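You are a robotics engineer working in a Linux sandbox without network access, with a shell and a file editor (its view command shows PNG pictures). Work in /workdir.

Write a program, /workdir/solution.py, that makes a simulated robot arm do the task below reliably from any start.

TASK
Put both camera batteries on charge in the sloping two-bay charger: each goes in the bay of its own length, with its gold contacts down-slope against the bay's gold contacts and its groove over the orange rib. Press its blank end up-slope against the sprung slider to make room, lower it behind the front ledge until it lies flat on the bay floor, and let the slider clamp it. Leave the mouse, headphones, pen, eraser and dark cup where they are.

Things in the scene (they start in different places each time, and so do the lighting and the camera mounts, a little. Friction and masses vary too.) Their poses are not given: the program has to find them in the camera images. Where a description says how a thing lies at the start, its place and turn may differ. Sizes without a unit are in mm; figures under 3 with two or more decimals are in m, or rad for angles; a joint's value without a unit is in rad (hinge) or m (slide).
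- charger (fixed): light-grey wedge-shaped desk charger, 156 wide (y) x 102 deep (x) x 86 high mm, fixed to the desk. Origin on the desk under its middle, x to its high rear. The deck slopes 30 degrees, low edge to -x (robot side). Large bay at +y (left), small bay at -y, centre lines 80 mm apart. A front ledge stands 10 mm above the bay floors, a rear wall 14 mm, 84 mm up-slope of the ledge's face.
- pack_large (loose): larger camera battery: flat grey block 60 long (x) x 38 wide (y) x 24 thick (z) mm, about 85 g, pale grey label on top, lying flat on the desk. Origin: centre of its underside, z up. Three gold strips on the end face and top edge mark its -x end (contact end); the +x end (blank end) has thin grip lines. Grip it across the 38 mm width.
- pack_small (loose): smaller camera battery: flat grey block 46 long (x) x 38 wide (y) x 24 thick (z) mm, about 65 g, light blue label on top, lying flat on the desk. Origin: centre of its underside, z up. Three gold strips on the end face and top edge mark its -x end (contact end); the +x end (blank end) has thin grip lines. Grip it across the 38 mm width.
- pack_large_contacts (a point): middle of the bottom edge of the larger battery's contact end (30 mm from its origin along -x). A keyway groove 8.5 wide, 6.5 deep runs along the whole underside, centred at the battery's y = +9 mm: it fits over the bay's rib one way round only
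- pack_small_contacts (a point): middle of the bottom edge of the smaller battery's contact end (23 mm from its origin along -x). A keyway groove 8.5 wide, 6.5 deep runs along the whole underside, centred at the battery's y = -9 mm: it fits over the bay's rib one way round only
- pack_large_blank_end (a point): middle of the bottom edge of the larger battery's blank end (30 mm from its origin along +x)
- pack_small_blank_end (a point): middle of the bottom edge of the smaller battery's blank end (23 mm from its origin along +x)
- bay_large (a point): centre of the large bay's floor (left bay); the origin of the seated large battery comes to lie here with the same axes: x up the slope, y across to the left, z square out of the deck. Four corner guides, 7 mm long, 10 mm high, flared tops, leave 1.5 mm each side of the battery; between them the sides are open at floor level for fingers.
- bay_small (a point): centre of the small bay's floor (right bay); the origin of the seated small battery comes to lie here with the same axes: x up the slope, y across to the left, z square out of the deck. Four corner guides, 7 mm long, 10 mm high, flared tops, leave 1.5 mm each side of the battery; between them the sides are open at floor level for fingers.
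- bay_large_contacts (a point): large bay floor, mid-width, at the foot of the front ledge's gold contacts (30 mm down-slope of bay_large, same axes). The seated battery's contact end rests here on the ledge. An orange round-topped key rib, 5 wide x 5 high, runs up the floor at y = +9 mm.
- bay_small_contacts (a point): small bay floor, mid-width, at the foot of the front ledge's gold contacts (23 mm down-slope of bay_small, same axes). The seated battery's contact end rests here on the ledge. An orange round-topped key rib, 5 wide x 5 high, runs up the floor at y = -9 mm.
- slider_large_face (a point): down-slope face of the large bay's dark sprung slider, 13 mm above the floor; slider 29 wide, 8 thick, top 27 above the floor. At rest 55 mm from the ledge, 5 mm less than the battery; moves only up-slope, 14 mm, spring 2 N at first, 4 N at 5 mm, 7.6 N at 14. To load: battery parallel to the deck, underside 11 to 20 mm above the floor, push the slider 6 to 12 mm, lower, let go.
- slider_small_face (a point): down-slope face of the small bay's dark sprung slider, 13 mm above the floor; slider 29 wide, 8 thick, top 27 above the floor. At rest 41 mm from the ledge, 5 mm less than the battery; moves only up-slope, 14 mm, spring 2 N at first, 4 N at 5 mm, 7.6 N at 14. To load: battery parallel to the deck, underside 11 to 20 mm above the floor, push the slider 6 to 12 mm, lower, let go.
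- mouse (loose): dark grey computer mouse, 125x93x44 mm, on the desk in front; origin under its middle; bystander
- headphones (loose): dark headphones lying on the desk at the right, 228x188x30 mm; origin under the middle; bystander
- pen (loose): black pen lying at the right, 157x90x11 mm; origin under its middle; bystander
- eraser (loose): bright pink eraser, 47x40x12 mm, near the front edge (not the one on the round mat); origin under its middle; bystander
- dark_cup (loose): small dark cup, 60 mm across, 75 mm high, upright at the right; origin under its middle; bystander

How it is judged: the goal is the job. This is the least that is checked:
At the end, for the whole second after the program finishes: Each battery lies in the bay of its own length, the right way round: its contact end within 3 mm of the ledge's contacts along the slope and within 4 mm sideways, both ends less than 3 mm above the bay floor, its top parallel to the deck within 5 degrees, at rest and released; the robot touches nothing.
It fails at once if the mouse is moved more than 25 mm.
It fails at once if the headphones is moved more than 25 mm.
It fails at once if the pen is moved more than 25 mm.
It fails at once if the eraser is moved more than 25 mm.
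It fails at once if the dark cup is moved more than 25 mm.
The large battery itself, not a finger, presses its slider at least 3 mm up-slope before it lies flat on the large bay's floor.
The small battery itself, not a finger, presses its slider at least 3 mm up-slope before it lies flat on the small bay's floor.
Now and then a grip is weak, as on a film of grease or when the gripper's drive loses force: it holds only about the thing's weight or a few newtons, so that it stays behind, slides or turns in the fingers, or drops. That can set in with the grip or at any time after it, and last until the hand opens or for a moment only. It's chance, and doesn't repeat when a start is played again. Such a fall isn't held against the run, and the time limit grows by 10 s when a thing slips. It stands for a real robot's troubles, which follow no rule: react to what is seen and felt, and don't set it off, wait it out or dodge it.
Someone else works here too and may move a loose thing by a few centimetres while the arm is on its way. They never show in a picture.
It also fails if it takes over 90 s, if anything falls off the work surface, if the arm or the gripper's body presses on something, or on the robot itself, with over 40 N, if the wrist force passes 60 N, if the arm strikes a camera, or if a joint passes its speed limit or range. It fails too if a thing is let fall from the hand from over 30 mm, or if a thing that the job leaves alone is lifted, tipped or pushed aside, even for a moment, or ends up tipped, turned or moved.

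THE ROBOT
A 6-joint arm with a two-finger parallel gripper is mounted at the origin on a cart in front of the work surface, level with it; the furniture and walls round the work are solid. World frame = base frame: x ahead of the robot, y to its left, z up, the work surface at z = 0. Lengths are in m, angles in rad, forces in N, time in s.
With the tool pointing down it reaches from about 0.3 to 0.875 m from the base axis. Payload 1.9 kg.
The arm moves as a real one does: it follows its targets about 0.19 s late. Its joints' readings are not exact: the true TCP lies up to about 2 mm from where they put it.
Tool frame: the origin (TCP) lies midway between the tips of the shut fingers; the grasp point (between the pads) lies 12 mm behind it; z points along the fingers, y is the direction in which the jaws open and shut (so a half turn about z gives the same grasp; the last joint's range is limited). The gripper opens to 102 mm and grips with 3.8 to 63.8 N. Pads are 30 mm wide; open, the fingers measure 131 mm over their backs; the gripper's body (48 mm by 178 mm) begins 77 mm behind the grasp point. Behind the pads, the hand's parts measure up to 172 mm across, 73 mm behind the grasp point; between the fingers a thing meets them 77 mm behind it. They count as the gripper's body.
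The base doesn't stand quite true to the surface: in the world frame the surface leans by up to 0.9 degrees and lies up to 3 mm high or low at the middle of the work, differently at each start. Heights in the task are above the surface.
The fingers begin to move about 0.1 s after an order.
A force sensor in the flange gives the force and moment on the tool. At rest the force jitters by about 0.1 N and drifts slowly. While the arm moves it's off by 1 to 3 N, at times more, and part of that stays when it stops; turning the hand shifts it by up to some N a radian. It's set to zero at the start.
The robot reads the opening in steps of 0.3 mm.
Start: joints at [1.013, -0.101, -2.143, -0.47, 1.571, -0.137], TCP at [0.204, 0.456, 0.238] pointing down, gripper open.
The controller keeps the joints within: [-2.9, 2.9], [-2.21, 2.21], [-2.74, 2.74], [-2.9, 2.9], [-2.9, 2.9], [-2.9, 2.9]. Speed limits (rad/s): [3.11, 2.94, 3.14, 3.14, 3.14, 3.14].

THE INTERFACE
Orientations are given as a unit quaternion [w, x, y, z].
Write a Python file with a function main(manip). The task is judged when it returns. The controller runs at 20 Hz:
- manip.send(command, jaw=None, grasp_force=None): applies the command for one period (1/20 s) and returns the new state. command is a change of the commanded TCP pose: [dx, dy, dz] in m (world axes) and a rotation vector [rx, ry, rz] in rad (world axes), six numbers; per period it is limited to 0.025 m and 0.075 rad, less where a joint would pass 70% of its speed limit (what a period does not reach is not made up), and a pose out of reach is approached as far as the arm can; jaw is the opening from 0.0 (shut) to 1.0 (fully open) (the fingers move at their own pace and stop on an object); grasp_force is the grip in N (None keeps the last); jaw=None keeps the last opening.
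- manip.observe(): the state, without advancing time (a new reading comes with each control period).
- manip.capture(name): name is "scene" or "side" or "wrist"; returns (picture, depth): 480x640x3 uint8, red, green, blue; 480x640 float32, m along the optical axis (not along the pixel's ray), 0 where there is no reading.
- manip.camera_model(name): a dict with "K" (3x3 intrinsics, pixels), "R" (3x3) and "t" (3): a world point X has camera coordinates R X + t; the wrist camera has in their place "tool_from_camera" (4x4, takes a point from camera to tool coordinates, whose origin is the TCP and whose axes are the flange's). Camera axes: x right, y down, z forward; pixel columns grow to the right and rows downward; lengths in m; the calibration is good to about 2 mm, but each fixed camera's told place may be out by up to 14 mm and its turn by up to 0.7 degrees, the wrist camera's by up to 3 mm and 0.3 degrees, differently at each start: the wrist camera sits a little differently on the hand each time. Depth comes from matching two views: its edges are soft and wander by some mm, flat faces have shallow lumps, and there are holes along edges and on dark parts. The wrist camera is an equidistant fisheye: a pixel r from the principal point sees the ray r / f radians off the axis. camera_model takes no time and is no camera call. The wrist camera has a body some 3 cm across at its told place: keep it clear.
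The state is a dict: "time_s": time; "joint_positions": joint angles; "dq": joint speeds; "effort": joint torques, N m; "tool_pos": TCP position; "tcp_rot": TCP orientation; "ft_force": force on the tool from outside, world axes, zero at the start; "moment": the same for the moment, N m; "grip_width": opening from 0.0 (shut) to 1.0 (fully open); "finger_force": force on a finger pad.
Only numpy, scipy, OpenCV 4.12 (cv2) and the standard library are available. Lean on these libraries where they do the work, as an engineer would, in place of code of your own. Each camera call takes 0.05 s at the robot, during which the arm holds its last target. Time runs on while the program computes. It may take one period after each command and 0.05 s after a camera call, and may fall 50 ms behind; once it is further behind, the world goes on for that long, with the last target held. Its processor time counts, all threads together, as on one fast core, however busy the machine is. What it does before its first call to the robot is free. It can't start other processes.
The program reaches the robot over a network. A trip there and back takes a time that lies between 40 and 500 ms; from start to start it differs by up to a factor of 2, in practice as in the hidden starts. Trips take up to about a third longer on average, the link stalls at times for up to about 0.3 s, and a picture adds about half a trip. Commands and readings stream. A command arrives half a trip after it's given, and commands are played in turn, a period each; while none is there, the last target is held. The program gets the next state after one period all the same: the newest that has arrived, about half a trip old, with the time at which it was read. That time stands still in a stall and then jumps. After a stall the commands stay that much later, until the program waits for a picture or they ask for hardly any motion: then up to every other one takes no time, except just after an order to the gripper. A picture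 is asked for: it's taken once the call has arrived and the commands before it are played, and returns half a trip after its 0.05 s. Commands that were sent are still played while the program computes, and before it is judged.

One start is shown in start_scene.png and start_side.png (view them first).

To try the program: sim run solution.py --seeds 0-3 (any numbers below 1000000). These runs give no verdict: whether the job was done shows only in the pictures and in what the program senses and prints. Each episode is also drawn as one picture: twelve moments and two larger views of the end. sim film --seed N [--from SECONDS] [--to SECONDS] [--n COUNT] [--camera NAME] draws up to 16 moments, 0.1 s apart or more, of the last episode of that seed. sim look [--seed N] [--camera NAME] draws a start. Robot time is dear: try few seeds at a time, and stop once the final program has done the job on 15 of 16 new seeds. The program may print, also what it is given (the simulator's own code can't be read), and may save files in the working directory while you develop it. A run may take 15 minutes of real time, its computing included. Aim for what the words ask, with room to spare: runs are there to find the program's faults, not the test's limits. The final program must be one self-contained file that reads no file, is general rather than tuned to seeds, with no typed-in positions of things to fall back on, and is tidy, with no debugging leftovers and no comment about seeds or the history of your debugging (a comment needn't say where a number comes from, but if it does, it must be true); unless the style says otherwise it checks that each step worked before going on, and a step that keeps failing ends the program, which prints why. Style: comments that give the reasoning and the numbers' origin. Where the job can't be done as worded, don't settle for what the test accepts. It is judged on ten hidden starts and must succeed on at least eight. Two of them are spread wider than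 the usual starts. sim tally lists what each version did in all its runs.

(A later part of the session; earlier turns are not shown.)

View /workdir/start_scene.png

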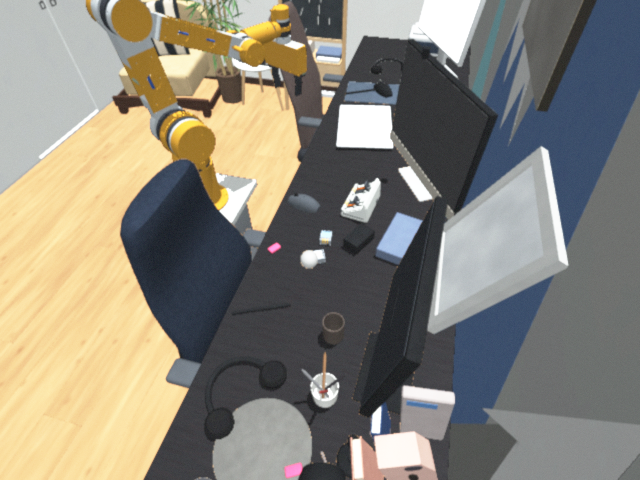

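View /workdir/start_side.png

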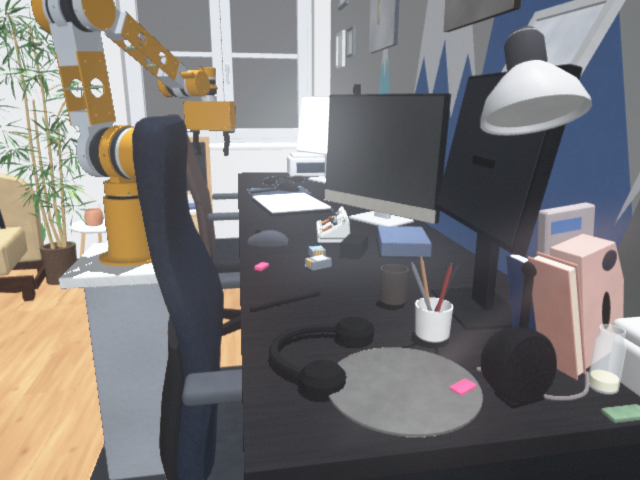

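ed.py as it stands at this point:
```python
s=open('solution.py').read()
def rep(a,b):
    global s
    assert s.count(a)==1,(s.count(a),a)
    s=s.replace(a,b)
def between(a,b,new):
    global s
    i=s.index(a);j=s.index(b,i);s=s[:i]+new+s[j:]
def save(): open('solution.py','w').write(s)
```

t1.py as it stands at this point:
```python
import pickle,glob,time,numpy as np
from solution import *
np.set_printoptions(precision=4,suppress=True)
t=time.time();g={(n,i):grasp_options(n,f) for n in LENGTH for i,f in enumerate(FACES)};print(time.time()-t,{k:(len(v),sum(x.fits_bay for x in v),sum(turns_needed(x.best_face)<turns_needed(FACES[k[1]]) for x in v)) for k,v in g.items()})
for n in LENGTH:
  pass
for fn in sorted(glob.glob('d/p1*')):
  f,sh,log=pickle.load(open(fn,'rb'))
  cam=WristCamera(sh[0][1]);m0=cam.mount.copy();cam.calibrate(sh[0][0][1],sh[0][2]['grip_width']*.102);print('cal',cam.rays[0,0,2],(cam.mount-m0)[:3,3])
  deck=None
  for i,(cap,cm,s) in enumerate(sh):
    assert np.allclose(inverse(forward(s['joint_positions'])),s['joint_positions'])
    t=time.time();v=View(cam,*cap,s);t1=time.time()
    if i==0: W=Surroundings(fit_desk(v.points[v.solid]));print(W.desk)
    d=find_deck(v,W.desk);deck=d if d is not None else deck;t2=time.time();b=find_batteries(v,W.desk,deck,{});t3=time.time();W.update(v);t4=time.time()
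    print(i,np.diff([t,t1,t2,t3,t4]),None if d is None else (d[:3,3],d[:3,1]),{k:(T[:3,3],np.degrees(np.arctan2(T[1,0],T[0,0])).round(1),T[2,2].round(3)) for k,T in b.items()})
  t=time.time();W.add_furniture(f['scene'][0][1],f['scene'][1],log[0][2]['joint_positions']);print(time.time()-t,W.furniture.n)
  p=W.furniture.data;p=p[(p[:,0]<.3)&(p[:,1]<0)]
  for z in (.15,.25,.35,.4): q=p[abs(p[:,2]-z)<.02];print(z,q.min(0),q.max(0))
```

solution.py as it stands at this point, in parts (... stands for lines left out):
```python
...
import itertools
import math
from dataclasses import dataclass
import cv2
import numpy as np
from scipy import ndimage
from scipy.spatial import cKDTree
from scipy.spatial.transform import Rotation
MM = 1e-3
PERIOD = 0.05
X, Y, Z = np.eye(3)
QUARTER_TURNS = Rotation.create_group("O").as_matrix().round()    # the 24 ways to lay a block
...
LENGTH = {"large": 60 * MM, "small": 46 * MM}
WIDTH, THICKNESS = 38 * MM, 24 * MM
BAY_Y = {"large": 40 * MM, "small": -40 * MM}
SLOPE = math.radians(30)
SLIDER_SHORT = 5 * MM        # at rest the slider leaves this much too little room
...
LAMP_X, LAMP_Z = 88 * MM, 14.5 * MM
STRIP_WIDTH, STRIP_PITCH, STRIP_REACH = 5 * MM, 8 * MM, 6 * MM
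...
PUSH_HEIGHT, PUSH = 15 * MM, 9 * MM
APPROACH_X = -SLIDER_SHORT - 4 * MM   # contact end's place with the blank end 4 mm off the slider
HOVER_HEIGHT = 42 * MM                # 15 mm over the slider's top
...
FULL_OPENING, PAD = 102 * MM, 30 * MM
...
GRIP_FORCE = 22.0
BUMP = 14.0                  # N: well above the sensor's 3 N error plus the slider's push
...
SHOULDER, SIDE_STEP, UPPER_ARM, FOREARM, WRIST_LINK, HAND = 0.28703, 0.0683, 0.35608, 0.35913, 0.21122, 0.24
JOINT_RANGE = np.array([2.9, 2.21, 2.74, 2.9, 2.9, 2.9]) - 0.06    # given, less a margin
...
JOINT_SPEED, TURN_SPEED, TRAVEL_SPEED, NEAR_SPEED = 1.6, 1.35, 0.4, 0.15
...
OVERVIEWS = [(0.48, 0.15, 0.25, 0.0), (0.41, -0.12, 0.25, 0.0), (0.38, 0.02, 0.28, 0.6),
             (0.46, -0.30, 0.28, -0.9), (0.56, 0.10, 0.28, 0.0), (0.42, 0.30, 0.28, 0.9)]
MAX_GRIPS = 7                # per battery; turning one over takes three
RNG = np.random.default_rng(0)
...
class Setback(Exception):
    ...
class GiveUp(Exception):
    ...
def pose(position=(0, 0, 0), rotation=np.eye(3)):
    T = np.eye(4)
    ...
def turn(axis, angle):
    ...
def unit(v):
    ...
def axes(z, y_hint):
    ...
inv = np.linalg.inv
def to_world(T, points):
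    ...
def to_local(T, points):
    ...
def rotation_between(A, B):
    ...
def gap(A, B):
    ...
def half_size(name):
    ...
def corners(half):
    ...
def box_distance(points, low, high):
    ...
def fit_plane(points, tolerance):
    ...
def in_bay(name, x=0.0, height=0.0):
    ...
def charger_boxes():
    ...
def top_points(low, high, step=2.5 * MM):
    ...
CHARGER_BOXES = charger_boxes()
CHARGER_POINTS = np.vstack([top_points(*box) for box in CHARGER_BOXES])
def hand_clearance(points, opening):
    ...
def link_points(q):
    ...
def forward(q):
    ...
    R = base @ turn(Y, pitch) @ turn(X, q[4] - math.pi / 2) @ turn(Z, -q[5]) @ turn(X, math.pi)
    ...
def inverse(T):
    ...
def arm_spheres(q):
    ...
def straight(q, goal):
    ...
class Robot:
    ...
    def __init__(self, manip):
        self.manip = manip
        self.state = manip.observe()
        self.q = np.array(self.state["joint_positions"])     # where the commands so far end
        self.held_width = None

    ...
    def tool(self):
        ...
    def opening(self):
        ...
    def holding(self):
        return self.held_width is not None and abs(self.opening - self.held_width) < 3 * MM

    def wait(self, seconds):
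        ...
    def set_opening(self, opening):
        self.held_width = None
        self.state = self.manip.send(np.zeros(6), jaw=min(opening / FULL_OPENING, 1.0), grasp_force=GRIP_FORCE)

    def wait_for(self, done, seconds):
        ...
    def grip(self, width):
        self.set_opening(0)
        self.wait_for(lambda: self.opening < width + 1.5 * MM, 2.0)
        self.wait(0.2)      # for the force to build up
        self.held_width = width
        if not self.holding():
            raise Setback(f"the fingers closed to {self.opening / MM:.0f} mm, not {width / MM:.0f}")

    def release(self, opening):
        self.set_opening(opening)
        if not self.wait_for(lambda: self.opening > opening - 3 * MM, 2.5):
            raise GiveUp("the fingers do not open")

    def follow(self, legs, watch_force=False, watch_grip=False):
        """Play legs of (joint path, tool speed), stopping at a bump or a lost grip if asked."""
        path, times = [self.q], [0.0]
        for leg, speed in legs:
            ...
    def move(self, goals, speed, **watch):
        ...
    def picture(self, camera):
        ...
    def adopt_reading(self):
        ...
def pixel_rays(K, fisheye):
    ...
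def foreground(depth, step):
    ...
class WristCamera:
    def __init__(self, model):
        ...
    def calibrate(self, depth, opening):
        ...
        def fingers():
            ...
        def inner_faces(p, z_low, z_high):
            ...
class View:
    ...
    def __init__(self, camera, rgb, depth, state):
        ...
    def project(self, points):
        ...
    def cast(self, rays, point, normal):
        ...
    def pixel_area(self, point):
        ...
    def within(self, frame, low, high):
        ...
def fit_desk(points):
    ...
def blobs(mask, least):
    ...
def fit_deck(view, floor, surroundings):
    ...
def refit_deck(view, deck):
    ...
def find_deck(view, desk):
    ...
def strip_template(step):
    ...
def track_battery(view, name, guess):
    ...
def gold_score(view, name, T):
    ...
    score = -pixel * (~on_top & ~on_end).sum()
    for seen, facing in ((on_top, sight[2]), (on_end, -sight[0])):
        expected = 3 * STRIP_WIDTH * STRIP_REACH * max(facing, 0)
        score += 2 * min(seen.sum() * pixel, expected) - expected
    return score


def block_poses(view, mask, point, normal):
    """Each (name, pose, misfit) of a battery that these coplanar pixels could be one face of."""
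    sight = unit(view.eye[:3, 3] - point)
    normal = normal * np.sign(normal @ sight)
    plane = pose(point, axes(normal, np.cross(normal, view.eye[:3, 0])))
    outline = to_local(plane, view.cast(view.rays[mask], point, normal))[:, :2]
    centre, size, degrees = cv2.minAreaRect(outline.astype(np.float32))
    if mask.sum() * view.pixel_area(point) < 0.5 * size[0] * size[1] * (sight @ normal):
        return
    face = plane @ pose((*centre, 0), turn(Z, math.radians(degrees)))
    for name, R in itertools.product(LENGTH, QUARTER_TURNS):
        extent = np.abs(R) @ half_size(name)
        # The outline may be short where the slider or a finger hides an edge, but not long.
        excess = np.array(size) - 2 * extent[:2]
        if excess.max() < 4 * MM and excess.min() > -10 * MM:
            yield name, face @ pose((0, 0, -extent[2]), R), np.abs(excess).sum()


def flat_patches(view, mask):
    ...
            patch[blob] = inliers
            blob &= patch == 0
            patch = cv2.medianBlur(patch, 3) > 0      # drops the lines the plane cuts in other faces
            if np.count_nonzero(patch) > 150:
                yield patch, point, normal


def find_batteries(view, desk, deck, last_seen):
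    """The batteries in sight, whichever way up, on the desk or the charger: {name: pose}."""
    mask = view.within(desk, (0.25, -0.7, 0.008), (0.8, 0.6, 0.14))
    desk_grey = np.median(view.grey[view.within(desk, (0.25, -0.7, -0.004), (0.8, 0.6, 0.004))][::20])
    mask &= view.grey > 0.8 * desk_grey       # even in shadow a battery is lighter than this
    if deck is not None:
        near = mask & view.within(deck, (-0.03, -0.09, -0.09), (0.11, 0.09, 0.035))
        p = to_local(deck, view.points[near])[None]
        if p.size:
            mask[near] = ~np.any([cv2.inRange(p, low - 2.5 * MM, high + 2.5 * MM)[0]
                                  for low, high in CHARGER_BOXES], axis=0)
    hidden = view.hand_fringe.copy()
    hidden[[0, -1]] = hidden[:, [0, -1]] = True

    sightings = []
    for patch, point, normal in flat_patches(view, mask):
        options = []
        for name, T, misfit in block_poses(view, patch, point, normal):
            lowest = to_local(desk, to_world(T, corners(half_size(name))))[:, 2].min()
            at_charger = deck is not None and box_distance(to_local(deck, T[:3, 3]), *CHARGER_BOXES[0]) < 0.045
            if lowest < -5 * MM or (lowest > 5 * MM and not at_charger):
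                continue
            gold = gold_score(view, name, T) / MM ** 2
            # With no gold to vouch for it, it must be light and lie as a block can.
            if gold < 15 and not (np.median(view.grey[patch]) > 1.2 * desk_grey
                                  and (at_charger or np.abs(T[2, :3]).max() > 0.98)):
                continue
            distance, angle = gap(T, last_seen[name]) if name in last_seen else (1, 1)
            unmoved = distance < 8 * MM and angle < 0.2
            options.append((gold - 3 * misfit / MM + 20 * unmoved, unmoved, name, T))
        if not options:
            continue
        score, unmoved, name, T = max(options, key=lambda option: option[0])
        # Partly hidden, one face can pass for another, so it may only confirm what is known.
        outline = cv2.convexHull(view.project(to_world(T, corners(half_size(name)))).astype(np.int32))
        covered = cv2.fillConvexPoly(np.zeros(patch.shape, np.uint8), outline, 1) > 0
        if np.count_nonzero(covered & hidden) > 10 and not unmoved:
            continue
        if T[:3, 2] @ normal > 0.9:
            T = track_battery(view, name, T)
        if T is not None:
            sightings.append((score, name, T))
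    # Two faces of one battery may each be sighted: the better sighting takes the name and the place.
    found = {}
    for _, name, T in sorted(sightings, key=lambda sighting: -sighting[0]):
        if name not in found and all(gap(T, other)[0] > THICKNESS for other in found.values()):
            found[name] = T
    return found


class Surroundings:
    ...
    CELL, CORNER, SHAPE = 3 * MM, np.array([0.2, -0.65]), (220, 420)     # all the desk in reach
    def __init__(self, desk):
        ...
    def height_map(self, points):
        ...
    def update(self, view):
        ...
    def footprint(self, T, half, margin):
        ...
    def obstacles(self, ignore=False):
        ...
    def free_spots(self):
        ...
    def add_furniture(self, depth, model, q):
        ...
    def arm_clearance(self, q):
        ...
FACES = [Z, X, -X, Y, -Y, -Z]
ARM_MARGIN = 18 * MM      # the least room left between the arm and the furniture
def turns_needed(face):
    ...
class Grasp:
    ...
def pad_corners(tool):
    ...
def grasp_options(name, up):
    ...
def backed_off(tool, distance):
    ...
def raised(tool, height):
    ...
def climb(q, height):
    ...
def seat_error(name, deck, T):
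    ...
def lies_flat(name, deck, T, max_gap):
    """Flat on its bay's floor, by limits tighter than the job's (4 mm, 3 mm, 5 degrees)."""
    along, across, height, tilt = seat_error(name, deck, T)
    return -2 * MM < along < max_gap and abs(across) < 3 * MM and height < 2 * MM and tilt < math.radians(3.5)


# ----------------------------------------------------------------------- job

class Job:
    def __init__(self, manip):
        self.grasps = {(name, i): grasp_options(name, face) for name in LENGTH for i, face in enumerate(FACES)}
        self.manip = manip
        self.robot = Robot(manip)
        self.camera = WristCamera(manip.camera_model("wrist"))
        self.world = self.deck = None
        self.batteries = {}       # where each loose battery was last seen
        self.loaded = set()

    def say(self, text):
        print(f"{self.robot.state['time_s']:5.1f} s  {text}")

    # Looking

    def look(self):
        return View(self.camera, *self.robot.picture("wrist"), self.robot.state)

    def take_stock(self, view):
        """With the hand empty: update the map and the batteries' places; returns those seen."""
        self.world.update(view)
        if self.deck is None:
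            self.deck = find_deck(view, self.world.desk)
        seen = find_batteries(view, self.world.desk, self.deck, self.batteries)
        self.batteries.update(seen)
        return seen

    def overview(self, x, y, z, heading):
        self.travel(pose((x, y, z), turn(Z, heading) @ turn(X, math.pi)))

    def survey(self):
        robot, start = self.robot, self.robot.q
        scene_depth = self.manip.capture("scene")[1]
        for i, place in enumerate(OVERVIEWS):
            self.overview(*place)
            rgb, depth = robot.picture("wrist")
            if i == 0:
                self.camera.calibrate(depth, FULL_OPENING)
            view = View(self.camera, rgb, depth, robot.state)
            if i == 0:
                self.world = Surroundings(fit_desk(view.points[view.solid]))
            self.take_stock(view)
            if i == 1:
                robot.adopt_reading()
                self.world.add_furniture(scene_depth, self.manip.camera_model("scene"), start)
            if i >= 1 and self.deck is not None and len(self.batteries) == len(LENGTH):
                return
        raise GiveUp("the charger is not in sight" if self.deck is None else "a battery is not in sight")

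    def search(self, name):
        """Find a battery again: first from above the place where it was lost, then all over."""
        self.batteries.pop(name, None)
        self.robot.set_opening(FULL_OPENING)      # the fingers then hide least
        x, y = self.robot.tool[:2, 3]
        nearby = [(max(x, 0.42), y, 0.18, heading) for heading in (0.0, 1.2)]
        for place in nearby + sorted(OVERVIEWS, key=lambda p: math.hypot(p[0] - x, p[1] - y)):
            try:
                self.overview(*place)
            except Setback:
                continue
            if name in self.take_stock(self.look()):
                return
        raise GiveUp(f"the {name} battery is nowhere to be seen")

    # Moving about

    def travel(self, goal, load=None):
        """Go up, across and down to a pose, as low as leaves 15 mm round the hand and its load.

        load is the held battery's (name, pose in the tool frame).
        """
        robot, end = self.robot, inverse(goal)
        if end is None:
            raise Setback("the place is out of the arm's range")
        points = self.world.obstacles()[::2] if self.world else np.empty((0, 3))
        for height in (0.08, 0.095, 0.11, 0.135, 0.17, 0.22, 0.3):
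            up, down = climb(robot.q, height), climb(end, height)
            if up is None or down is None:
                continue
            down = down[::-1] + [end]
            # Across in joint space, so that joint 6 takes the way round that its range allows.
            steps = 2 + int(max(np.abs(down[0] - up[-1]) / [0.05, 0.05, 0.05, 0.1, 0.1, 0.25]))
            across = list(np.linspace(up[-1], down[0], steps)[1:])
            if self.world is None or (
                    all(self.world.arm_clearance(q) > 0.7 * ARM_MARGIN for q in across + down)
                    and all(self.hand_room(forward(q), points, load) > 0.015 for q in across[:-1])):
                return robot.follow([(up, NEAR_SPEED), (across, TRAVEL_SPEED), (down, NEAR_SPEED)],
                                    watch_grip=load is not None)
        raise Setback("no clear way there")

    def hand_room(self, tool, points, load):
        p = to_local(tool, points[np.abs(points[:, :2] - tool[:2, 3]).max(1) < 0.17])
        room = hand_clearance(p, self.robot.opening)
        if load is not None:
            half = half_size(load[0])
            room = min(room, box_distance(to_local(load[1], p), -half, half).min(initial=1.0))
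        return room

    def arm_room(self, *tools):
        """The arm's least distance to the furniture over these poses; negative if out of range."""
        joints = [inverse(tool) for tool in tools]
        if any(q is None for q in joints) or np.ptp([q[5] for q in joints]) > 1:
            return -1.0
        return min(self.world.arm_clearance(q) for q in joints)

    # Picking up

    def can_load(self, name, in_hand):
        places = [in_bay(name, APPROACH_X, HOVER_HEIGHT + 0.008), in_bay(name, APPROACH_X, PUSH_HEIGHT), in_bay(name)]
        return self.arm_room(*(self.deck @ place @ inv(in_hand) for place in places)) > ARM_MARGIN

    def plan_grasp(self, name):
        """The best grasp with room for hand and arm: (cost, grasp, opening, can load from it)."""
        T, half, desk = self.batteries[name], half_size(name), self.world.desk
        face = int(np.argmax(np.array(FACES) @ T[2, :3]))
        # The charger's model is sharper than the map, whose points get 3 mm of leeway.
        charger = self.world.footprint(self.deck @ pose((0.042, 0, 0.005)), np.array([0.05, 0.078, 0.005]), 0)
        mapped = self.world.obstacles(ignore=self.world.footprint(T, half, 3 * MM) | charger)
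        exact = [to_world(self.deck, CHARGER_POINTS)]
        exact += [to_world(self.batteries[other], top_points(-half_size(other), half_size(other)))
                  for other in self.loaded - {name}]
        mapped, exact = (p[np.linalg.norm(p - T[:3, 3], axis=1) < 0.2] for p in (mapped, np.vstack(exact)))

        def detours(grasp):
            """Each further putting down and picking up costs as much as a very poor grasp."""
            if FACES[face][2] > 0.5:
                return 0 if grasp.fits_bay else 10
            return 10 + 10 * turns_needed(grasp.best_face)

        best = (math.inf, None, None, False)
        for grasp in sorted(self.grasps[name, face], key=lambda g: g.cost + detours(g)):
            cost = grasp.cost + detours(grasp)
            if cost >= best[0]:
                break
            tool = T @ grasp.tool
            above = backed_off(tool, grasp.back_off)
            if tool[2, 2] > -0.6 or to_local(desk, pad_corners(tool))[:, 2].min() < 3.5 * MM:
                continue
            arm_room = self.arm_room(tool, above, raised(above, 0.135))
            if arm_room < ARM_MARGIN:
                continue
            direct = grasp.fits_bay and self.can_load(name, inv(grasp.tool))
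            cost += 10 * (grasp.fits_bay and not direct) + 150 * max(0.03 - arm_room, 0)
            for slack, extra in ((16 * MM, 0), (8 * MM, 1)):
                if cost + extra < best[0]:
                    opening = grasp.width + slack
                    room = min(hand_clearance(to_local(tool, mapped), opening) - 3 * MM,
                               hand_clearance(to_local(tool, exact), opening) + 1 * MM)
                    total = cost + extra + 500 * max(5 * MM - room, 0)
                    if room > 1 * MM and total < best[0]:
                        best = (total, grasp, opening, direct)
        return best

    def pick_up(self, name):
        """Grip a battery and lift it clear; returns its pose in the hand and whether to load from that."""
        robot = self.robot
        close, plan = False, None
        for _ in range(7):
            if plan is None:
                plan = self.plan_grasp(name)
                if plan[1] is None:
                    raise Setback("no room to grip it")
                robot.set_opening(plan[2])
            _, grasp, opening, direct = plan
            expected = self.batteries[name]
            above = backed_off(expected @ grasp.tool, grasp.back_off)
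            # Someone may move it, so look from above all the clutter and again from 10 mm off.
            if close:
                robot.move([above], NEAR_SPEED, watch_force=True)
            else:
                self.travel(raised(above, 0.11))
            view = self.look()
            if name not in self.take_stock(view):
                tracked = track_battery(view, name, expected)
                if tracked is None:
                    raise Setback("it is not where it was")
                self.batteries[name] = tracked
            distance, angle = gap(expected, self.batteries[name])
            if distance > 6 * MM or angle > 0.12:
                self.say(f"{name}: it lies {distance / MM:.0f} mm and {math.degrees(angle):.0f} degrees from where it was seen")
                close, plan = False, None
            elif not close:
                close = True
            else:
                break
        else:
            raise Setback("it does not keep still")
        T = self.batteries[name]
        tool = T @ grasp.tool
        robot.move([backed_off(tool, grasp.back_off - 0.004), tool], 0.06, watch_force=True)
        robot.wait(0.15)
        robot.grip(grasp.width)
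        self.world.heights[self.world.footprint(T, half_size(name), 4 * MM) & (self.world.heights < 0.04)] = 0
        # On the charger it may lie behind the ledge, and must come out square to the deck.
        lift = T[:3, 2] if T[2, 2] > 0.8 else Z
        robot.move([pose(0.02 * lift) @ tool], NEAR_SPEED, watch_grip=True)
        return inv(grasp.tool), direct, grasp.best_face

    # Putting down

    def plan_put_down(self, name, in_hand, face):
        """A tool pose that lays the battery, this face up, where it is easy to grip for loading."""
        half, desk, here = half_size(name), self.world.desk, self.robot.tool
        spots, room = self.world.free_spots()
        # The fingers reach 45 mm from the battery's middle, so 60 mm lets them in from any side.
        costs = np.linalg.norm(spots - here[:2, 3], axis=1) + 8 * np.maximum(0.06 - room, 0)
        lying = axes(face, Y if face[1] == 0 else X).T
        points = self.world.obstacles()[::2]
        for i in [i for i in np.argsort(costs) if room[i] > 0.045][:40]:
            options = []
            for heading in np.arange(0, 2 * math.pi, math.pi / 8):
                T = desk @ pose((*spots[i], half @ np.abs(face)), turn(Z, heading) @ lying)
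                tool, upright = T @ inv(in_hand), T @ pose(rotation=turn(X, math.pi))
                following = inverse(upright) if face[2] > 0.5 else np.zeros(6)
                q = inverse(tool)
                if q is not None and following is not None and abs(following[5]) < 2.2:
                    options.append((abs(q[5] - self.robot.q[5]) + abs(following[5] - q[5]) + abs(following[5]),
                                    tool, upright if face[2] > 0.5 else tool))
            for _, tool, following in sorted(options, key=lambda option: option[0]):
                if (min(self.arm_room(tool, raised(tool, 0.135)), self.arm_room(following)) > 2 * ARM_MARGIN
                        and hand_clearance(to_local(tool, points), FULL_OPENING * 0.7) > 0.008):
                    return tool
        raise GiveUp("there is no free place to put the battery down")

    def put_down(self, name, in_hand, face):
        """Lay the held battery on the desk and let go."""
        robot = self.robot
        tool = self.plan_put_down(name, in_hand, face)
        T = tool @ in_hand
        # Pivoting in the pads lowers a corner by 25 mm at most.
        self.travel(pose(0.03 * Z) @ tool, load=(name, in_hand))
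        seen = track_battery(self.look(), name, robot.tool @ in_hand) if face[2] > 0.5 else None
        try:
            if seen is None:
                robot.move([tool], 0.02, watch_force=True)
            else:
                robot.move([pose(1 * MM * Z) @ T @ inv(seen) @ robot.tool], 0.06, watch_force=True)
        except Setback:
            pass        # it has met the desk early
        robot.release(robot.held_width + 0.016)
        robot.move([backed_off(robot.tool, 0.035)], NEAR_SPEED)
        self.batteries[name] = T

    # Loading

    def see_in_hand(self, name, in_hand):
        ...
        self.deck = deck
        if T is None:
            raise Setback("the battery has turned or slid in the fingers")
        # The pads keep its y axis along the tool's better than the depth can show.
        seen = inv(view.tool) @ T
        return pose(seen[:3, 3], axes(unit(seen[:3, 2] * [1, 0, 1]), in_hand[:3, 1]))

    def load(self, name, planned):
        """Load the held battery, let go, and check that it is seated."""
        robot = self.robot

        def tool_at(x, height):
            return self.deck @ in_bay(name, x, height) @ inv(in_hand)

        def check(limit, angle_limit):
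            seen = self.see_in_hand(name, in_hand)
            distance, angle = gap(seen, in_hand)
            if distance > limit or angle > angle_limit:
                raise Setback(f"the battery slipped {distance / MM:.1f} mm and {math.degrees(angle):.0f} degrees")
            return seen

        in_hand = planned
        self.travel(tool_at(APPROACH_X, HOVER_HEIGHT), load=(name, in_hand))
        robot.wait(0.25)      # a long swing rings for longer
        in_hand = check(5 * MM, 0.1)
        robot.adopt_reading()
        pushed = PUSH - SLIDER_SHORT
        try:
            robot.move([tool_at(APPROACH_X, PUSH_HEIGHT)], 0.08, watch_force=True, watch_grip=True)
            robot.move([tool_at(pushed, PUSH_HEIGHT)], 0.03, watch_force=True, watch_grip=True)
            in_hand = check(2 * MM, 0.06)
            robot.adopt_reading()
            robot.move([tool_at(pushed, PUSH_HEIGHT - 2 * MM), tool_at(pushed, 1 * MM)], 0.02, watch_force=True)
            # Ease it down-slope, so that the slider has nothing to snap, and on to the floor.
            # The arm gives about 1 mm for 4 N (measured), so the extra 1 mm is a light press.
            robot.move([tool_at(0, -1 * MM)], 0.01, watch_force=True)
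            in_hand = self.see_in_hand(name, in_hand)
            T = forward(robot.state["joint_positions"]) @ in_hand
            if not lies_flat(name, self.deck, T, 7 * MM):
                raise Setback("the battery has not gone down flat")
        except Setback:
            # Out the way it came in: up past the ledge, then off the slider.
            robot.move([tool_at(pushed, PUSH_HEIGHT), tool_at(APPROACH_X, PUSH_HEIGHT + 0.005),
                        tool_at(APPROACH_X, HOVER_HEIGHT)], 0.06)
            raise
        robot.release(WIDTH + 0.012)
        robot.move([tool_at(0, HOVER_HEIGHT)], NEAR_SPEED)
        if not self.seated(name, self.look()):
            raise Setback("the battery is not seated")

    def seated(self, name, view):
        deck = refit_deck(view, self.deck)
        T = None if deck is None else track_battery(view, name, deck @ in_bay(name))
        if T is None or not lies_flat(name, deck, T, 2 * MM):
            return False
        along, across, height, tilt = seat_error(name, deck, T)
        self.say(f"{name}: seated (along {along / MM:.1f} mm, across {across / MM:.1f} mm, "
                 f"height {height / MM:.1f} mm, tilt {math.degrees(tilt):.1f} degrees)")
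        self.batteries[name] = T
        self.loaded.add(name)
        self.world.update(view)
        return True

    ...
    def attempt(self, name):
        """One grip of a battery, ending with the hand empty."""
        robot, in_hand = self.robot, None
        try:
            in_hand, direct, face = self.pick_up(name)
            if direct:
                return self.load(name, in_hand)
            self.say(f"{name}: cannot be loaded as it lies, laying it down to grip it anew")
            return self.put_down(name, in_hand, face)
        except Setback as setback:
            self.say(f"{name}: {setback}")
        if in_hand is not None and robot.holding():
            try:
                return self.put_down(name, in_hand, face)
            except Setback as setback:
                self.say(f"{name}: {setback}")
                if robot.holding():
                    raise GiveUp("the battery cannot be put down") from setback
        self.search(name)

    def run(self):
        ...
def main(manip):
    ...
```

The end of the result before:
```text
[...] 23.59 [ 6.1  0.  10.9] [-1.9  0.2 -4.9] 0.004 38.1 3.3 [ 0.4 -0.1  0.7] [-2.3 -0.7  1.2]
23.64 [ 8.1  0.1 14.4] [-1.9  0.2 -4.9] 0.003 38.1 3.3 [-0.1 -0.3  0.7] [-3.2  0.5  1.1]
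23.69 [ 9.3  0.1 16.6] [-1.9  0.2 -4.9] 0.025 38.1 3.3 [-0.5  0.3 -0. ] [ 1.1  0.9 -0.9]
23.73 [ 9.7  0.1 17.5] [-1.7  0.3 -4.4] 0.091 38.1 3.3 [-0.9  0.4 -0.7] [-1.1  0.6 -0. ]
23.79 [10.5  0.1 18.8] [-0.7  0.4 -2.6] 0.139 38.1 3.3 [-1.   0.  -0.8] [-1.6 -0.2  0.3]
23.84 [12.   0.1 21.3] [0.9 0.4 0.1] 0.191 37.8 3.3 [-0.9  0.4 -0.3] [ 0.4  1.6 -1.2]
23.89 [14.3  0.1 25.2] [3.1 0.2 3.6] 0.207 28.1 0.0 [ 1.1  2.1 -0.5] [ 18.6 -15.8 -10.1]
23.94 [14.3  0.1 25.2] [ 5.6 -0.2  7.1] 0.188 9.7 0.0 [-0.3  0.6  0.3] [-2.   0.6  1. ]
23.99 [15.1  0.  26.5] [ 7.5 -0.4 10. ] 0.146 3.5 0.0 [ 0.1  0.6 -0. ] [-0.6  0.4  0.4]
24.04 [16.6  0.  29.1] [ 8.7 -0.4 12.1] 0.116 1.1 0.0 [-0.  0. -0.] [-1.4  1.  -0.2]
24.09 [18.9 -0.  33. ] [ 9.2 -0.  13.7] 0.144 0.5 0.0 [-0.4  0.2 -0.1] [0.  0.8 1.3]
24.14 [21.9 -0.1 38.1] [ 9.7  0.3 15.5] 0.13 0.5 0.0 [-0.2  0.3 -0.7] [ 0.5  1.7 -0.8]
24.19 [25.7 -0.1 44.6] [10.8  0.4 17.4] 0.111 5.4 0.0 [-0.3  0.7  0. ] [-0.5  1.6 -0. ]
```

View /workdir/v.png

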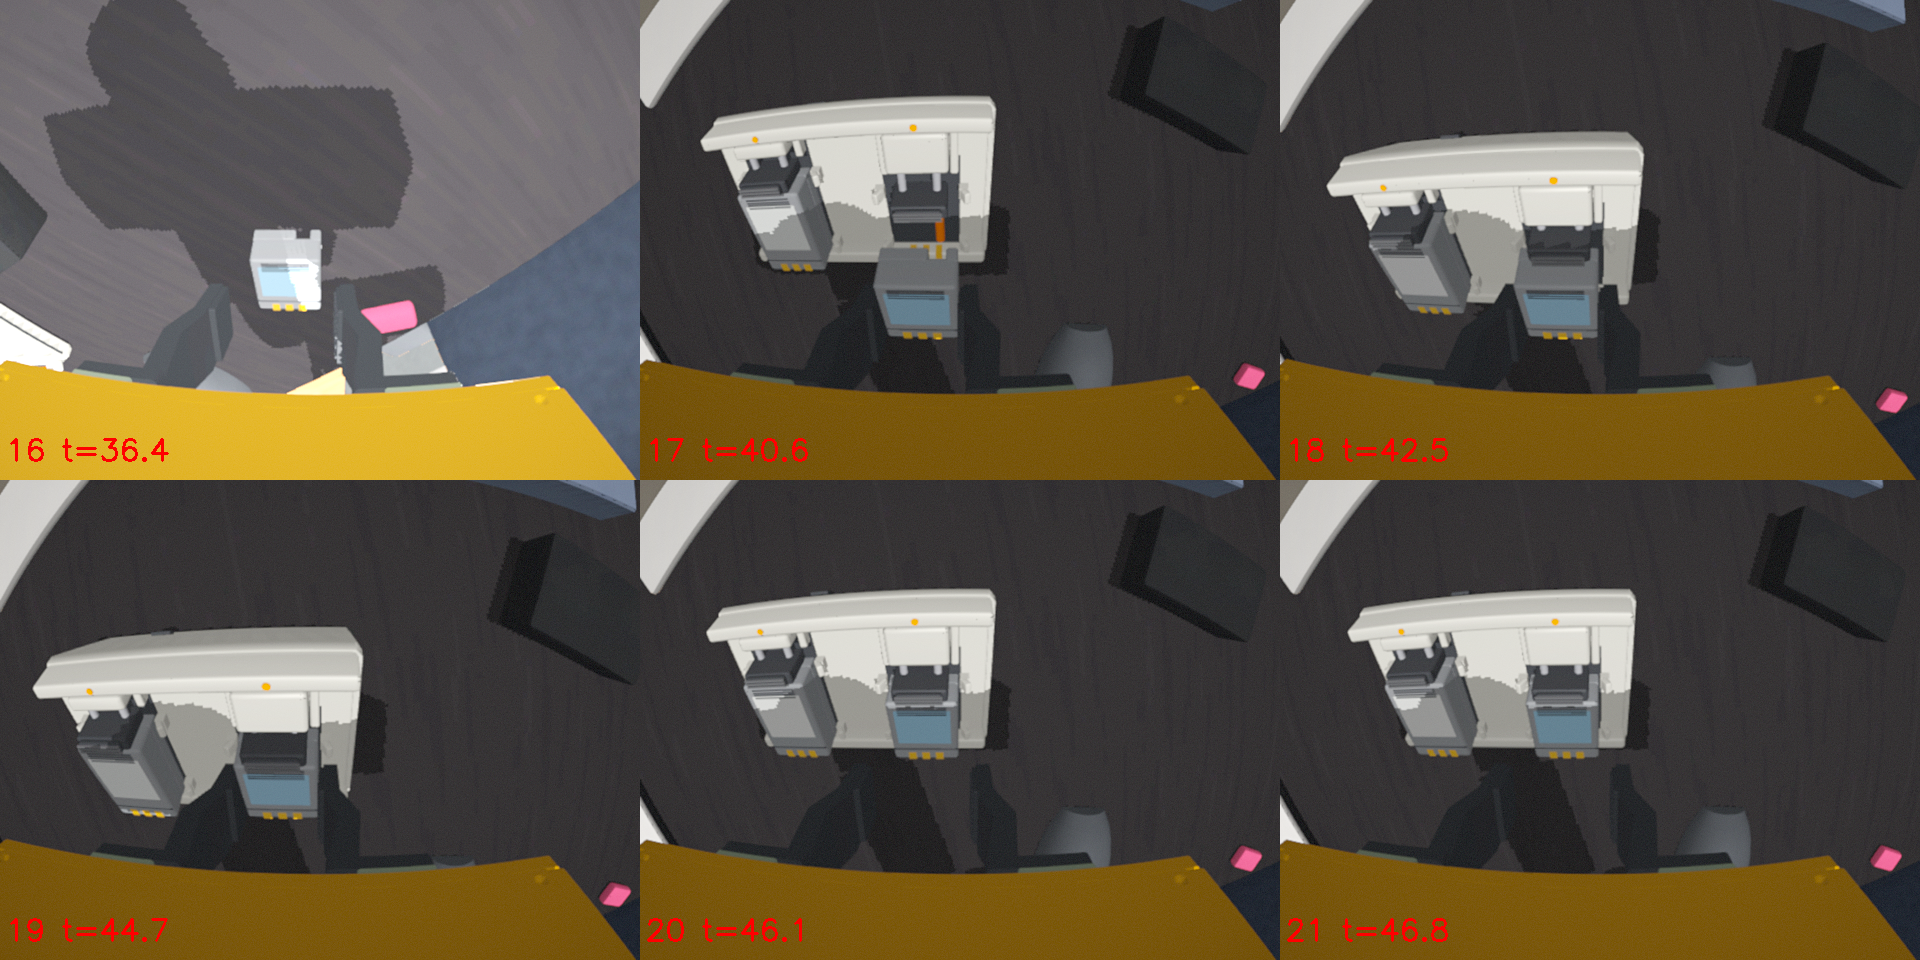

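```bash
cd /workdir; python3 - <<'E'
from ed import *
rep('''        self.held_width = None

    @property
    def tool''','''        self.gripping = False

    @property
    def tool''')
rep('''        return self.held_width is not None and abs(self.opening - self.held_width) < 3 * MM
''','''        """Something is between the closed fingers, however it has turned."""
        return self.gripping and self.opening > THICKNESS / 2
''')
rep('''        self.held_width = None
        self.state''','''        self.gripping = opening == 0
        self.state''')
rep('''        self.held_width = width
        if not self.holding():
''','''        if abs(self.opening - width) > 2.5 * MM:
''')
rep('''    def release(self, opening):
        self.set_opening(opening)
        if not self.wait_for(lambda: self.opening > opening - 3 * MM, 2.5):
''','''    def release(self, opening):
        self.set_opening(opening)
        if not self.wait_for(lambda: self.opening > opening - 3 * MM, 4.0):
''')
# perception
rep("def block_poses(view, mask, point, normal):","def block_poses(view, mask, point, normal, shortfall):")
rep("excess.min() > -10 * MM","excess.min() > -shortfall")
rep('''def find_batteries(view, desk, deck, last_seen):
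    """The batteries in sight, whichever way up, on the desk or the charger: {name: pose}."""''','''def find_batteries(view, desk, deck, last_seen, loaded):
    """The loose batteries in sight, whichever way up, on the desk or the charger: {name: pose}."""''')
rep('''        if p.size:
            mask[near] = ~np.any([cv2.inRange(p, low - 2.5 * MM, high + 2.5 * MM)[0]
                                  for low, high in CHARGER_BOXES], axis=0)
''','''        boxes = [*CHARGER_BOXES, *(in_bay(name)[:3, 3] + np.outer((-1, 1), half_size(name)) for name in loaded)]
        if p.size:
            mask[near] = ~np.any([cv2.inRange(p, low - 2.5 * MM, high + 2.5 * MM)[0] for low, high in boxes], axis=0)
''')
between('''        options = []
        for name, T, misfit''','''            gold = gold_score''','''        options = []
        at_charger = deck is not None and box_distance(to_local(deck, point), *CHARGER_BOXES[0]) < 0.06
        for name, T, misfit in block_poses(view, patch, point, normal, 18 * MM if at_charger else 10 * MM):
            distance, angle = gap(T, last_seen[name]) if name in last_seen else (0, math.inf)
            lowest = to_local(desk, to_world(T, corners(half_size(name))))[:, 2].min()
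            # A battery rests on something, and between looks moves a few centimetres at most.
            if name in loaded or distance > 0.08 or lowest < -5 * MM or (lowest > 5 * MM and not at_charger):
                continue
''')
rep('''            distance, angle = gap(T, last_seen[name]) if name in last_seen else (1, 1)
''','')
rep("self.deck, self.batteries)","self.deck, self.batteries, self.loaded)")
between('''        self.batteries.pop(name, None)''','''        raise GiveUp(f"the {name} battery is nowhere''','''        self.batteries.pop(name, None)
        x, y = self.robot.tool[:2, 3]
        # From two sides, as a battery on its back or side shows its gold only one way.
        nearby = [(max(x, 0.42), y, 0.18, heading) for heading in (0.0, 1.2)]
        for place in nearby + sorted(OVERVIEWS, key=lambda p: math.hypot(p[0] - x, p[1] - y)):
            try:
                self.overview(*place)
            except Setback:
                continue
            self.robot.set_opening(FULL_OPENING)      # up here there is room, and they hide least
            view = self.look()
            if self.seated(name, view) or name in self.take_stock(view):
                return
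''')
between('''    def pick_up(self, name):''','''    # Putting down''','''    def approach(self, name):
        """Bring the open fingers to 10 mm off a battery; returns its grasp, opening and loadability.

        Someone may move it meanwhile, so look from above all the clutter and again from close by.
        """
        for _ in range(4):
            _, grasp, opening, direct = self.plan_grasp(name)
            if grasp is None:
                raise Setback("there is no room to grip it")
            self.travel(raised(backed_off(self.batteries[name] @ grasp.tool, grasp.back_off), 0.11))
            self.robot.set_opening(opening)
            if not self.still_there(name):
                continue
            self.robot.move([backed_off(self.batteries[name] @ grasp.tool, grasp.back_off)], NEAR_SPEED, watch_force=True)
            if self.still_there(name):
                return grasp, opening, direct
        raise Setback("it does not keep still")

    def still_there(self, name):
        """Look at a battery again; true if a grasp planned for its last pose still holds."""
        expected, view = self.batteries[name], self.look()
        if name not in self.take_stock(view):
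            tracked = track_battery(view, name, expected)
            if tracked is None:
                raise Setback("it is not where it was")
            self.batteries[name] = tracked
        distance, angle = gap(expected, self.batteries[name])
        if distance < 5 * MM and angle < 0.12:
            return True
        self.say(f"{name}: it lies {distance / MM:.0f} mm and {math.degrees(angle):.0f} degrees from where it was seen")
        return False

    def pick_up(self, name):
        """Grip a battery and lift it clear; returns the grasp and whether to load from it."""
        robot = self.robot
        grasp, opening, direct = self.approach(name)
        T = self.batteries[name]
        tool = T @ grasp.tool
        # Along its own top's normal: in a bay it must come out square to the deck.
        lifted = pose(0.03 * (T[:3, 2] if T[2, 2] > 0.8 else Z)) @ tool
        try:
            robot.move([backed_off(tool, grasp.back_off - 0.004), tool], 0.06, watch_force=True)
            robot.wait(0.15)
            robot.grip(grasp.width)
        except Setback:
            robot.release(max(opening, robot.opening + 4 * MM))
            robot.move([backed_off(tool, grasp.back_off)], NEAR_SPEED)
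            raise
        robot.move([lifted], 0.1, watch_grip=True)
        # The readings come late: carry it off only once they show it lifted and still held.
        robot.wait_for(lambda: robot.state["tool_pos"][2] > lifted[2, 3] - 0.008, 1.5)
        if not robot.holding():
            raise Setback("the battery stayed behind")
        self.world.heights[self.world.footprint(T, half_size(name), 4 * MM) & (self.world.heights < 0.04)] = 0
        return grasp, direct

''')
between('''        # Pivoting in the pads lowers''','''    # Loading''','''        # Pivoting in the pads lowers a corner by 25 mm at most.
        self.travel(pose(0.03 * Z) @ tool, load=(name, in_hand))
        seen = track_battery(self.look(), name, robot.tool @ in_hand) if face[2] > 0.5 else None
        # Unless it is seen to sit true in the hand, feel for the desk slowly.
        true = seen is not None and gap(seen, robot.tool @ in_hand)[1] < 0.05
        goal = pose((T[:3, 3] - seen[:3, 3]) + 1 * MM * Z) @ robot.tool if true else pose(1 * MM * Z) @ tool
        try:
            robot.move([goal], 0.06 if true else 0.025, watch_force=True)
        except Setback:
            pass        # it has met the desk early
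        robot.wait(0.2)
        robot.release(min(robot.opening + 0.016, FULL_OPENING))
        robot.move([backed_off(robot.tool, 0.035)], NEAR_SPEED)
        self.batteries[name] = T

''')
between('''    def load(self, name, planned):''','''    def seated''','''    def load(self, name, in_hand):
        """Load the held battery, let go, and check that it is seated."""
        robot, pushed = self.robot, PUSH - SLIDER_SHORT

        def tool_at(x, height):
            return self.deck @ in_bay(name, x, height) @ inv(in_hand)

        def check_grip():
            """Take up the battery's place in the hand; small slips are simply allowed for."""
            nonlocal in_hand
            seen = self.see_in_hand(name, in_hand)
            distance, angle = gap(seen, in_hand)
            if distance > 5 * MM or angle > 0.1:
                raise Setback(f"the battery slipped {distance / MM:.1f} mm and {math.degrees(angle):.0f} degrees")
            in_hand = seen
            robot.adopt_reading()

        self.travel(tool_at(APPROACH_X, HOVER_HEIGHT), load=(name, in_hand))
        robot.wait(0.25)      # a long swing rings for longer
        check_grip()
        try:
            robot.move([tool_at(APPROACH_X, PUSH_HEIGHT)], 0.08, watch_force=True, watch_grip=True)
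            for _ in range(2):
                robot.move([tool_at(pushed, PUSH_HEIGHT)], 0.03, watch_force=True, watch_grip=True)
                check_grip()
                # The slider is pressed by as much as the contact end is past the ledge, plus 5 mm.
                past_ledge = seat_error(name, self.deck, robot.tool @ in_hand)[0]
                if past_ledge > 1.5 * MM:
                    break
                self.say(f"{name}: the slider is pressed only {(past_ledge + SLIDER_SHORT) / MM:.1f} mm")
            else:
                raise Setback("the grip is too weak to press the slider")
            # Centre it while it is above the guides, and lower it behind the ledge.
            robot.move([tool_at(pushed, PUSH_HEIGHT - 2 * MM), tool_at(pushed, 4 * MM)], 0.02, watch_force=True)
            # Ease it down-slope before it touches, so that it neither drags nor is snapped by
            # the slider, then on to the floor.  The arm yields enough to make that a light press.
            robot.move([tool_at(0.5 * MM, 2 * MM), tool_at(0.5 * MM, -0.4 * MM)], 0.01, watch_force=True)
            in_hand = self.see_in_hand(name, in_hand)
            if not lies_flat(name, self.deck, forward(robot.state["joint_positions"]) @ in_hand, 7 * MM):
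                raise Setback("the battery has not gone down flat")
        except Setback:
            # Out the way it came in: up past the ledge, then off the slider.
            x = seat_error(name, self.deck, robot.tool @ in_hand)[0]
            robot.move([tool_at(x, PUSH_HEIGHT + 0.003), tool_at(APPROACH_X, PUSH_HEIGHT + 0.006),
                        tool_at(APPROACH_X, HOVER_HEIGHT)], 0.06)
            raise
        robot.release(WIDTH + 0.012)
        robot.move([tool_at(0, HOVER_HEIGHT)], NEAR_SPEED)
        if not self.seated(name, self.look()):
            raise Setback("the battery is not seated")

''')
between('''        robot, in_hand = self.robot, None''','''    def run''','''        robot, grasp = self.robot, None
        try:
            grasp, direct = self.pick_up(name)
            if direct:
                return self.load(name, inv(grasp.tool))
            self.say(f"{name}: it cannot be loaded as it lies, so it is laid down to be gripped anew")
            return self.put_down(name, inv(grasp.tool), grasp.best_face)
        except Setback as setback:
            self.say(f"{name}: {setback}")
        if grasp is not None and robot.holding():
            # Only a fresh grip mends a weak or crooked one, and that needs the desk.
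            try:
                return self.put_down(name, inv(grasp.tool), grasp.best_face)
            except Setback as setback:
                self.say(f"{name}: {setback}")
        if robot.holding():
            raise GiveUp(f"the {name} battery cannot be put down")
        self.search(name)

''')
save()
E
sed -i 's/find_batteries(v,W.desk,deck,{})/find_batteries(v,W.desk,deck,{},set())/' t1.py
cat > inj.py <<'E'

# ---- forced faults (development only)
_follow=Robot.follow; _load=Job.load; _send=Rec.send
ST={'n':0,'armed':None,'count':0}
def load(self,name,ih):
    ST['n']+=1; ST['job']=self
    k=FAULTS[int(abs(self.deck[1,3])*1e3)//7%len(FAULTS)] if PICK else FAULTS[0]
    ST['armed']=k[ST['n']-1] if ST['n']<=len(k) else None; ST['name']=name; ST['ih']=ih; ST['t0']=self.robot.tool[:3,3].copy()
    try: return _load(self,name,ih)
    finally: ST['armed']=None
Job.load=load
def send(s,c,**k):
    a=ST['armed']
    if a:
        j=ST['job'];T=j.robot.tool@ST['ih'];e=seat_error(ST['name'],j.deck,T)
        d=np.linalg.norm(j.robot.tool[:3,3]-ST['t0']);dd=np.linalg.norm(T[:3,3]-(j.deck@in_bay(ST['name']))[:3,3])
        hit={'carry':d>dd and d>.04,'near':dd<.085,'hover':dd<.046,'push':e[2]<.017 and dd<.03 and e[0]>-.002,'lower':e[2]<.011 and dd<.03}[a]
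        if hit: ST['armed']=None;ST['count']=5;j.say('FORCED DROP '+a);return _send(s,c,jaw=.47)
    if ST['count']:
        ST['count']-=1
        if not ST['count']: return _send(s,c,jaw=0.)
    return _send(s,c,**k)
Rec.send=send
E
(cat solution.py rec.py inj.py; echo "PICK=False;FAULTS=[['carry','push','hover']]") > dev.py; sim run dev.py --seeds 12-14 | cut -c1-190
```

```text
seed 12: stopped at 73.78 s: the arm or the gripper's body pressed on something with over 40 N (arm forearm on desk_1_c0) (73.78 s, 2.68 s of it while the program computed)
  peaks (forces smoothed over 0.04 s; joint_speed as a share of its limit): {'wrist_N': 9.88, 'joint_speed': 0.51}
  printed:
    cal 1.0012 [-2.  -1.8  1.5]
      3.9 s     pick small at [ 0.484 -0.02   0.014] yaw -66 up [0.01 0.01 1.  ] cost 0.6 tips [0. 0. 1.] z [ 0.  0. -1.] open 54 direct True arm 0.098
      9.2 s     picked
     10.1 s  FORCED DROP carry
     10.8 s  small: the battery left the fingers
     12.5 s     pick large at [ 0.576 -0.332  0.016] yaw 127 up [ 0.   -0.02  1.  ] cost 1.3 tips [-4. -0. -3.] z [-0.17  0.   -0.98] open 54 direct True arm 0.059
     17.6 s  large: it lies 7 mm and 2 degrees from where it was seen
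     24.4 s     picked
     24.4 s  large: it cannot be loaded as it lies, so it is laid down to be gripped anew
     29.1 s     pick large at [ 0.513 -0.264  0.014] yaw 0 up [ 0.01 -0.    1.  ] cost 0.3 tips [ 0.  0. -6.] z [ 0.  0. -1.] open 54 direct True arm 0.049
     36.1 s     picked
     41.9 s     inhand [ 0.2 -0.3 -5.4] d [ 0.2 -0.3  0.6] 0.2deg  bay [-7.9  0.3 45.4] 0.5 F [-0.2  1.6 -0.7] lag [ 0.2 -0.8  0.7] deck [544.9 228.1  26.5] ff 22
     42.9 s  FORCED DROP push
     44.6 s  large: the battery left the fingers
     47.3 s     pick small at [0.554 0.104 0.013] yaw -58 up [0.02 0.01 1.  ] cost 1.1 tips [4. 0. 1.] z [ 0.  0. -1.] open 54 direct True arm inf
     54.8 s     picked
     58.8 s  FORCED DROP hover
     59.8 s  small: the battery left the fingers
     63.6 s     pick large at [0.478 0.277 0.012] yaw -6 up [ 0.02 -0.    1.  ] cost 2.7 tips [8. 0. 1.] z [ 0.5   0.   -0.87] open 54 direct True arm inf
     71.5 s     picked
     73.4 s     inhand [-7.  -0.2 -2.9] d [ 0.7 -0.2 -0.2] 0.0deg  bay [-7.9  0.2 43.6] 0.3 F [ 0.1  2.1 -1.9] lag [ 0.1 -0.1  0. ] deck [544.8 227.9  25.7] ff 22
seed 13: stopped at 90.00 s: out of time (90.0 s, 2.71 s of it while the program computed)
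  peaks (forces smoothed over 0.04 s; joint_speed as a share of its limit): {'wrist_N': 7.43, 'joint_speed': 0.51}; upsets: ['pack_large was moved 32 mm at 4.6 s']
  printed:
    cal 1.0052 [-0.8 -3.7 -0.1]
      3.9 s     pick small at [ 0.447 -0.161  0.014] yaw 77 up [0.01 0.01 1.  ] cost 1.0 tips [0. 0. 1.] z [ 0.  0. -1.] open 54 direct True arm 0.027
      9.3 s     picked
     10.6 s  FORCED DROP carry
     11.4 s  small: the battery left the fingers
     13.0 s     pick small at [0.569 0.078 0.014] yaw -40 up [-0.   -0.01  1.  ] cost 0.5 tips [0. 0. 1.] z [ 0.  0. -1.] open 54 direct True arm inf
     20.2 s     picked
     25.1 s     inhand [-0.3 -0.2  1.7] d [-0.3 -0.2  0.7] 0.3deg  bay [-8.3  0.6 44.7] 0.6 F [-0.5  2.8 -1.5] lag [ 0.2 -0.2  1.3] deck [533.2 339.   29.7] ff 22
     26.0 s  FORCED DROP push
     27.8 s  small: the battery left the fingers
     31.4 s     pick large at [ 0.485 -0.282  0.013] yaw 49 up [0.   0.01 1.  ] cost 1.2 tips [ 0.  0. -6.] z [ 0.  0. -1.] open 54 direct True arm 0.030
     36.1 s  large: it lies 36 mm and 2 degrees from where it was seen
     40.8 s     picked
     46.2 s  FORCED DROP hover
     47.1 s  large: the battery left the fingers
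     49.5 s     pick large at [0.457 0.381 0.017] yaw 39 up [0.   0.01 1.  ] cost 1.8 tips [ 4.  0. -1.] z [ 0.34  0.   -0.94] open 54 direct True arm inf
     57.3 s     picked
     59.5 s     inhand [-3.6 -0.3 -2.5] d [-0.2 -0.3 -0.3] 0.1deg  bay [-9.8 -0.7 41.9] 0.3 F [-1.9  2.9 -1.7] lag [-0.1 -0.8 -0.8] deck [533.7 339.   29.7] ff 22
     61.3 s     inhand [-3.7 -0.3 -2.5] d [-0. -0.  0.] 0.0deg  bay [ 3.   0.2 14.6] 0.1 F [-7.7  2.8 -1. ] lag [-0.7  0.2 -0.3] deck [533.8 338.9  30. ] ff 22
     63.5 s     inhand [-3.6 -0.3 -2.5] d [ 0. -0.  0.] 0.2deg  bay [ 1.7 -0.3  0.3] 0.3 F [-7.8  1.4  3. ] lag [ 1.1 -0.3  0.7] deck [533.8 339.   30. ] ff 22
     65.0 s  large: seated (along 0.0 mm, across -0.5 mm, height 0.5 mm, tilt 0.6 degrees)
     65.0 s     pick small at [0.439 0.315 0.015] yaw 147 up [ 0.    0.04 -1.  ] cost 24.0 tips [-8. -0. -5.] z [-0.71  0.    0.71] open 54 direct False arm inf
     71.6 s     picked
     71.6 s  small: it cannot be loaded as it lies, so it is laid down to be gripped anew
     76.4 s     pick small at [0.442 0.311 0.027] yaw -40 up [ 1.   -0.01 -0.  ] cost 20.2 tips [-9. -0.  0.] z [-1.  0.  0.] open 40 direct False arm inf
     84.1 s     picked
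     84.1 s  small: it cannot be loaded as it lies, so it is laid down to be gripped anew
     89.6 s     pick small at [0.418 0.239 0.027] yaw -40 up [ 1.    0.   -0.01] cost 14.5 tips [2. 0. 4.] z [-0.71  0.   -0.71] open 54 direct False arm inf
seed 14: stopped at 100.01 s: out of time (100.01 s, 4.47 s of it while the program computed)
  peaks (forces smoothed over 0.04 s; joint_speed as a share of its limit): {'wrist_N': 35.84, 'joint_speed': 0.53}
  printed:
    cal 1.007 [ 0.3 -2.6 -0.3]
      3.8 s     pick large at [0.458 0.01  0.012] yaw 116 up [-0.   -0.03  1.  ] cost 0.3 tips [ 0.  0. -6.] z [ 0.  0. -1.] open 54 direct True arm 0.105
      9.8 s     picked
     11.2 s  FORCED DROP carry
     11.9 s  large: the battery left the fingers
     13.5 s     pick small at [ 0.438 -0.215  0.012] yaw 62 up [ 0.01 -0.    1.  ] cost 2.3 tips [-8. -0. -1.] z [-0.34  0.   -0.94] open 54 direct True arm 0.040
     22.1 s     picked
     26.5 s     inhand [ 9.1 -0.2 -4.1] d [ 1.9 -0.2 -0.5] 0.3deg  bay [-7.   0.6 43.5] 0.2 F [-0.2  0.3 -0.4] lag [-0.1 -0.8  0.7] deck [481.3 271.4  25.8] ff 22
     27.5 s  FORCED DROP push
     29.2 s  small: the battery left the fingers
     32.6 s     pick small at [0.414 0.215 0.01 ] yaw 14 up [ 0.02 -0.    1.  ] cost 15.3 tips [-0. -4. -6.] z [ 0.  0. -1.] open 62 direct False arm inf
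     42.0 s     picked
     42.0 s  small: it cannot be loaded as it lies, so it is laid down to be gripped anew
     45.1 s     pick small at [0.393 0.215 0.01 ] yaw 23 up [ 0.01 -0.    1.  ] cost 0.5 tips [0. 0. 1.] z [ 0.  0. -1.] open 54 direct True arm inf
     52.1 s     picked
     53.4 s  FORCED DROP hover
     54.3 s  small: the battery left the fingers
     56.3 s     pick large at [0.496 0.161 0.018] yaw 129 up [-0.01  1.   -0.01] cost 20.7 tips [-0. -7.  0.] z [ 0. -1.  0.] open 40 direct False arm inf
     63.7 s     picked
     63.7 s  large: it cannot be loaded as it lies, so it is laid down to be gripped anew
     67.1 s     pick large at [0.585 0.143 0.019] yaw 135 up [-0.01  1.    0.01] cost 20.2 tips [ -0. -13.   0.] z [ 0. -1.  0.] open 40 direct False arm inf
     71.9 s     picked
     71.9 s  large: it cannot be loaded as it lies, so it is laid down to be gripped anew
     75.4 s     pick large at [0.537 0.095 0.018] yaw 157 up [-0.01  1.    0.  ] cost 20.2 tips [  0. -13.   0.] z [ 0. -1.  0.] open 40 direct False arm inf
     82.8 s     picked
     82.8 s  large: it cannot be loaded as it lies, so it is laid down to be gripped anew
     87.0 s     pick large at [0.585 0.143 0.019] yaw 90 up [0.   1.   0.01] cost 18.2 tips [0. 4. 4.] z [ 0.   -0.71 -0.71] open 76 direct False arm 0.039
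     93.0 s     picked
     93.0 s  large: it cannot be loaded as it lies, so it is laid down to be gripped anew
     99.1 s     pick large at [0.585 0.095 0.012] yaw 90 up [ 0.   -0.01  1.  ] cost 0.3 tips [ 0.  0. -6.] z [ 0.  0. -1.] open 54 direct True arm inf
seed 12 drawn, picture: /workdir/pics/film_15_12.png
seed 13 drawn, picture: /workdir/pics/film_15_13.png
seed 14 drawn, picture: /workdir/pics/film_15_14.png
3 run
```

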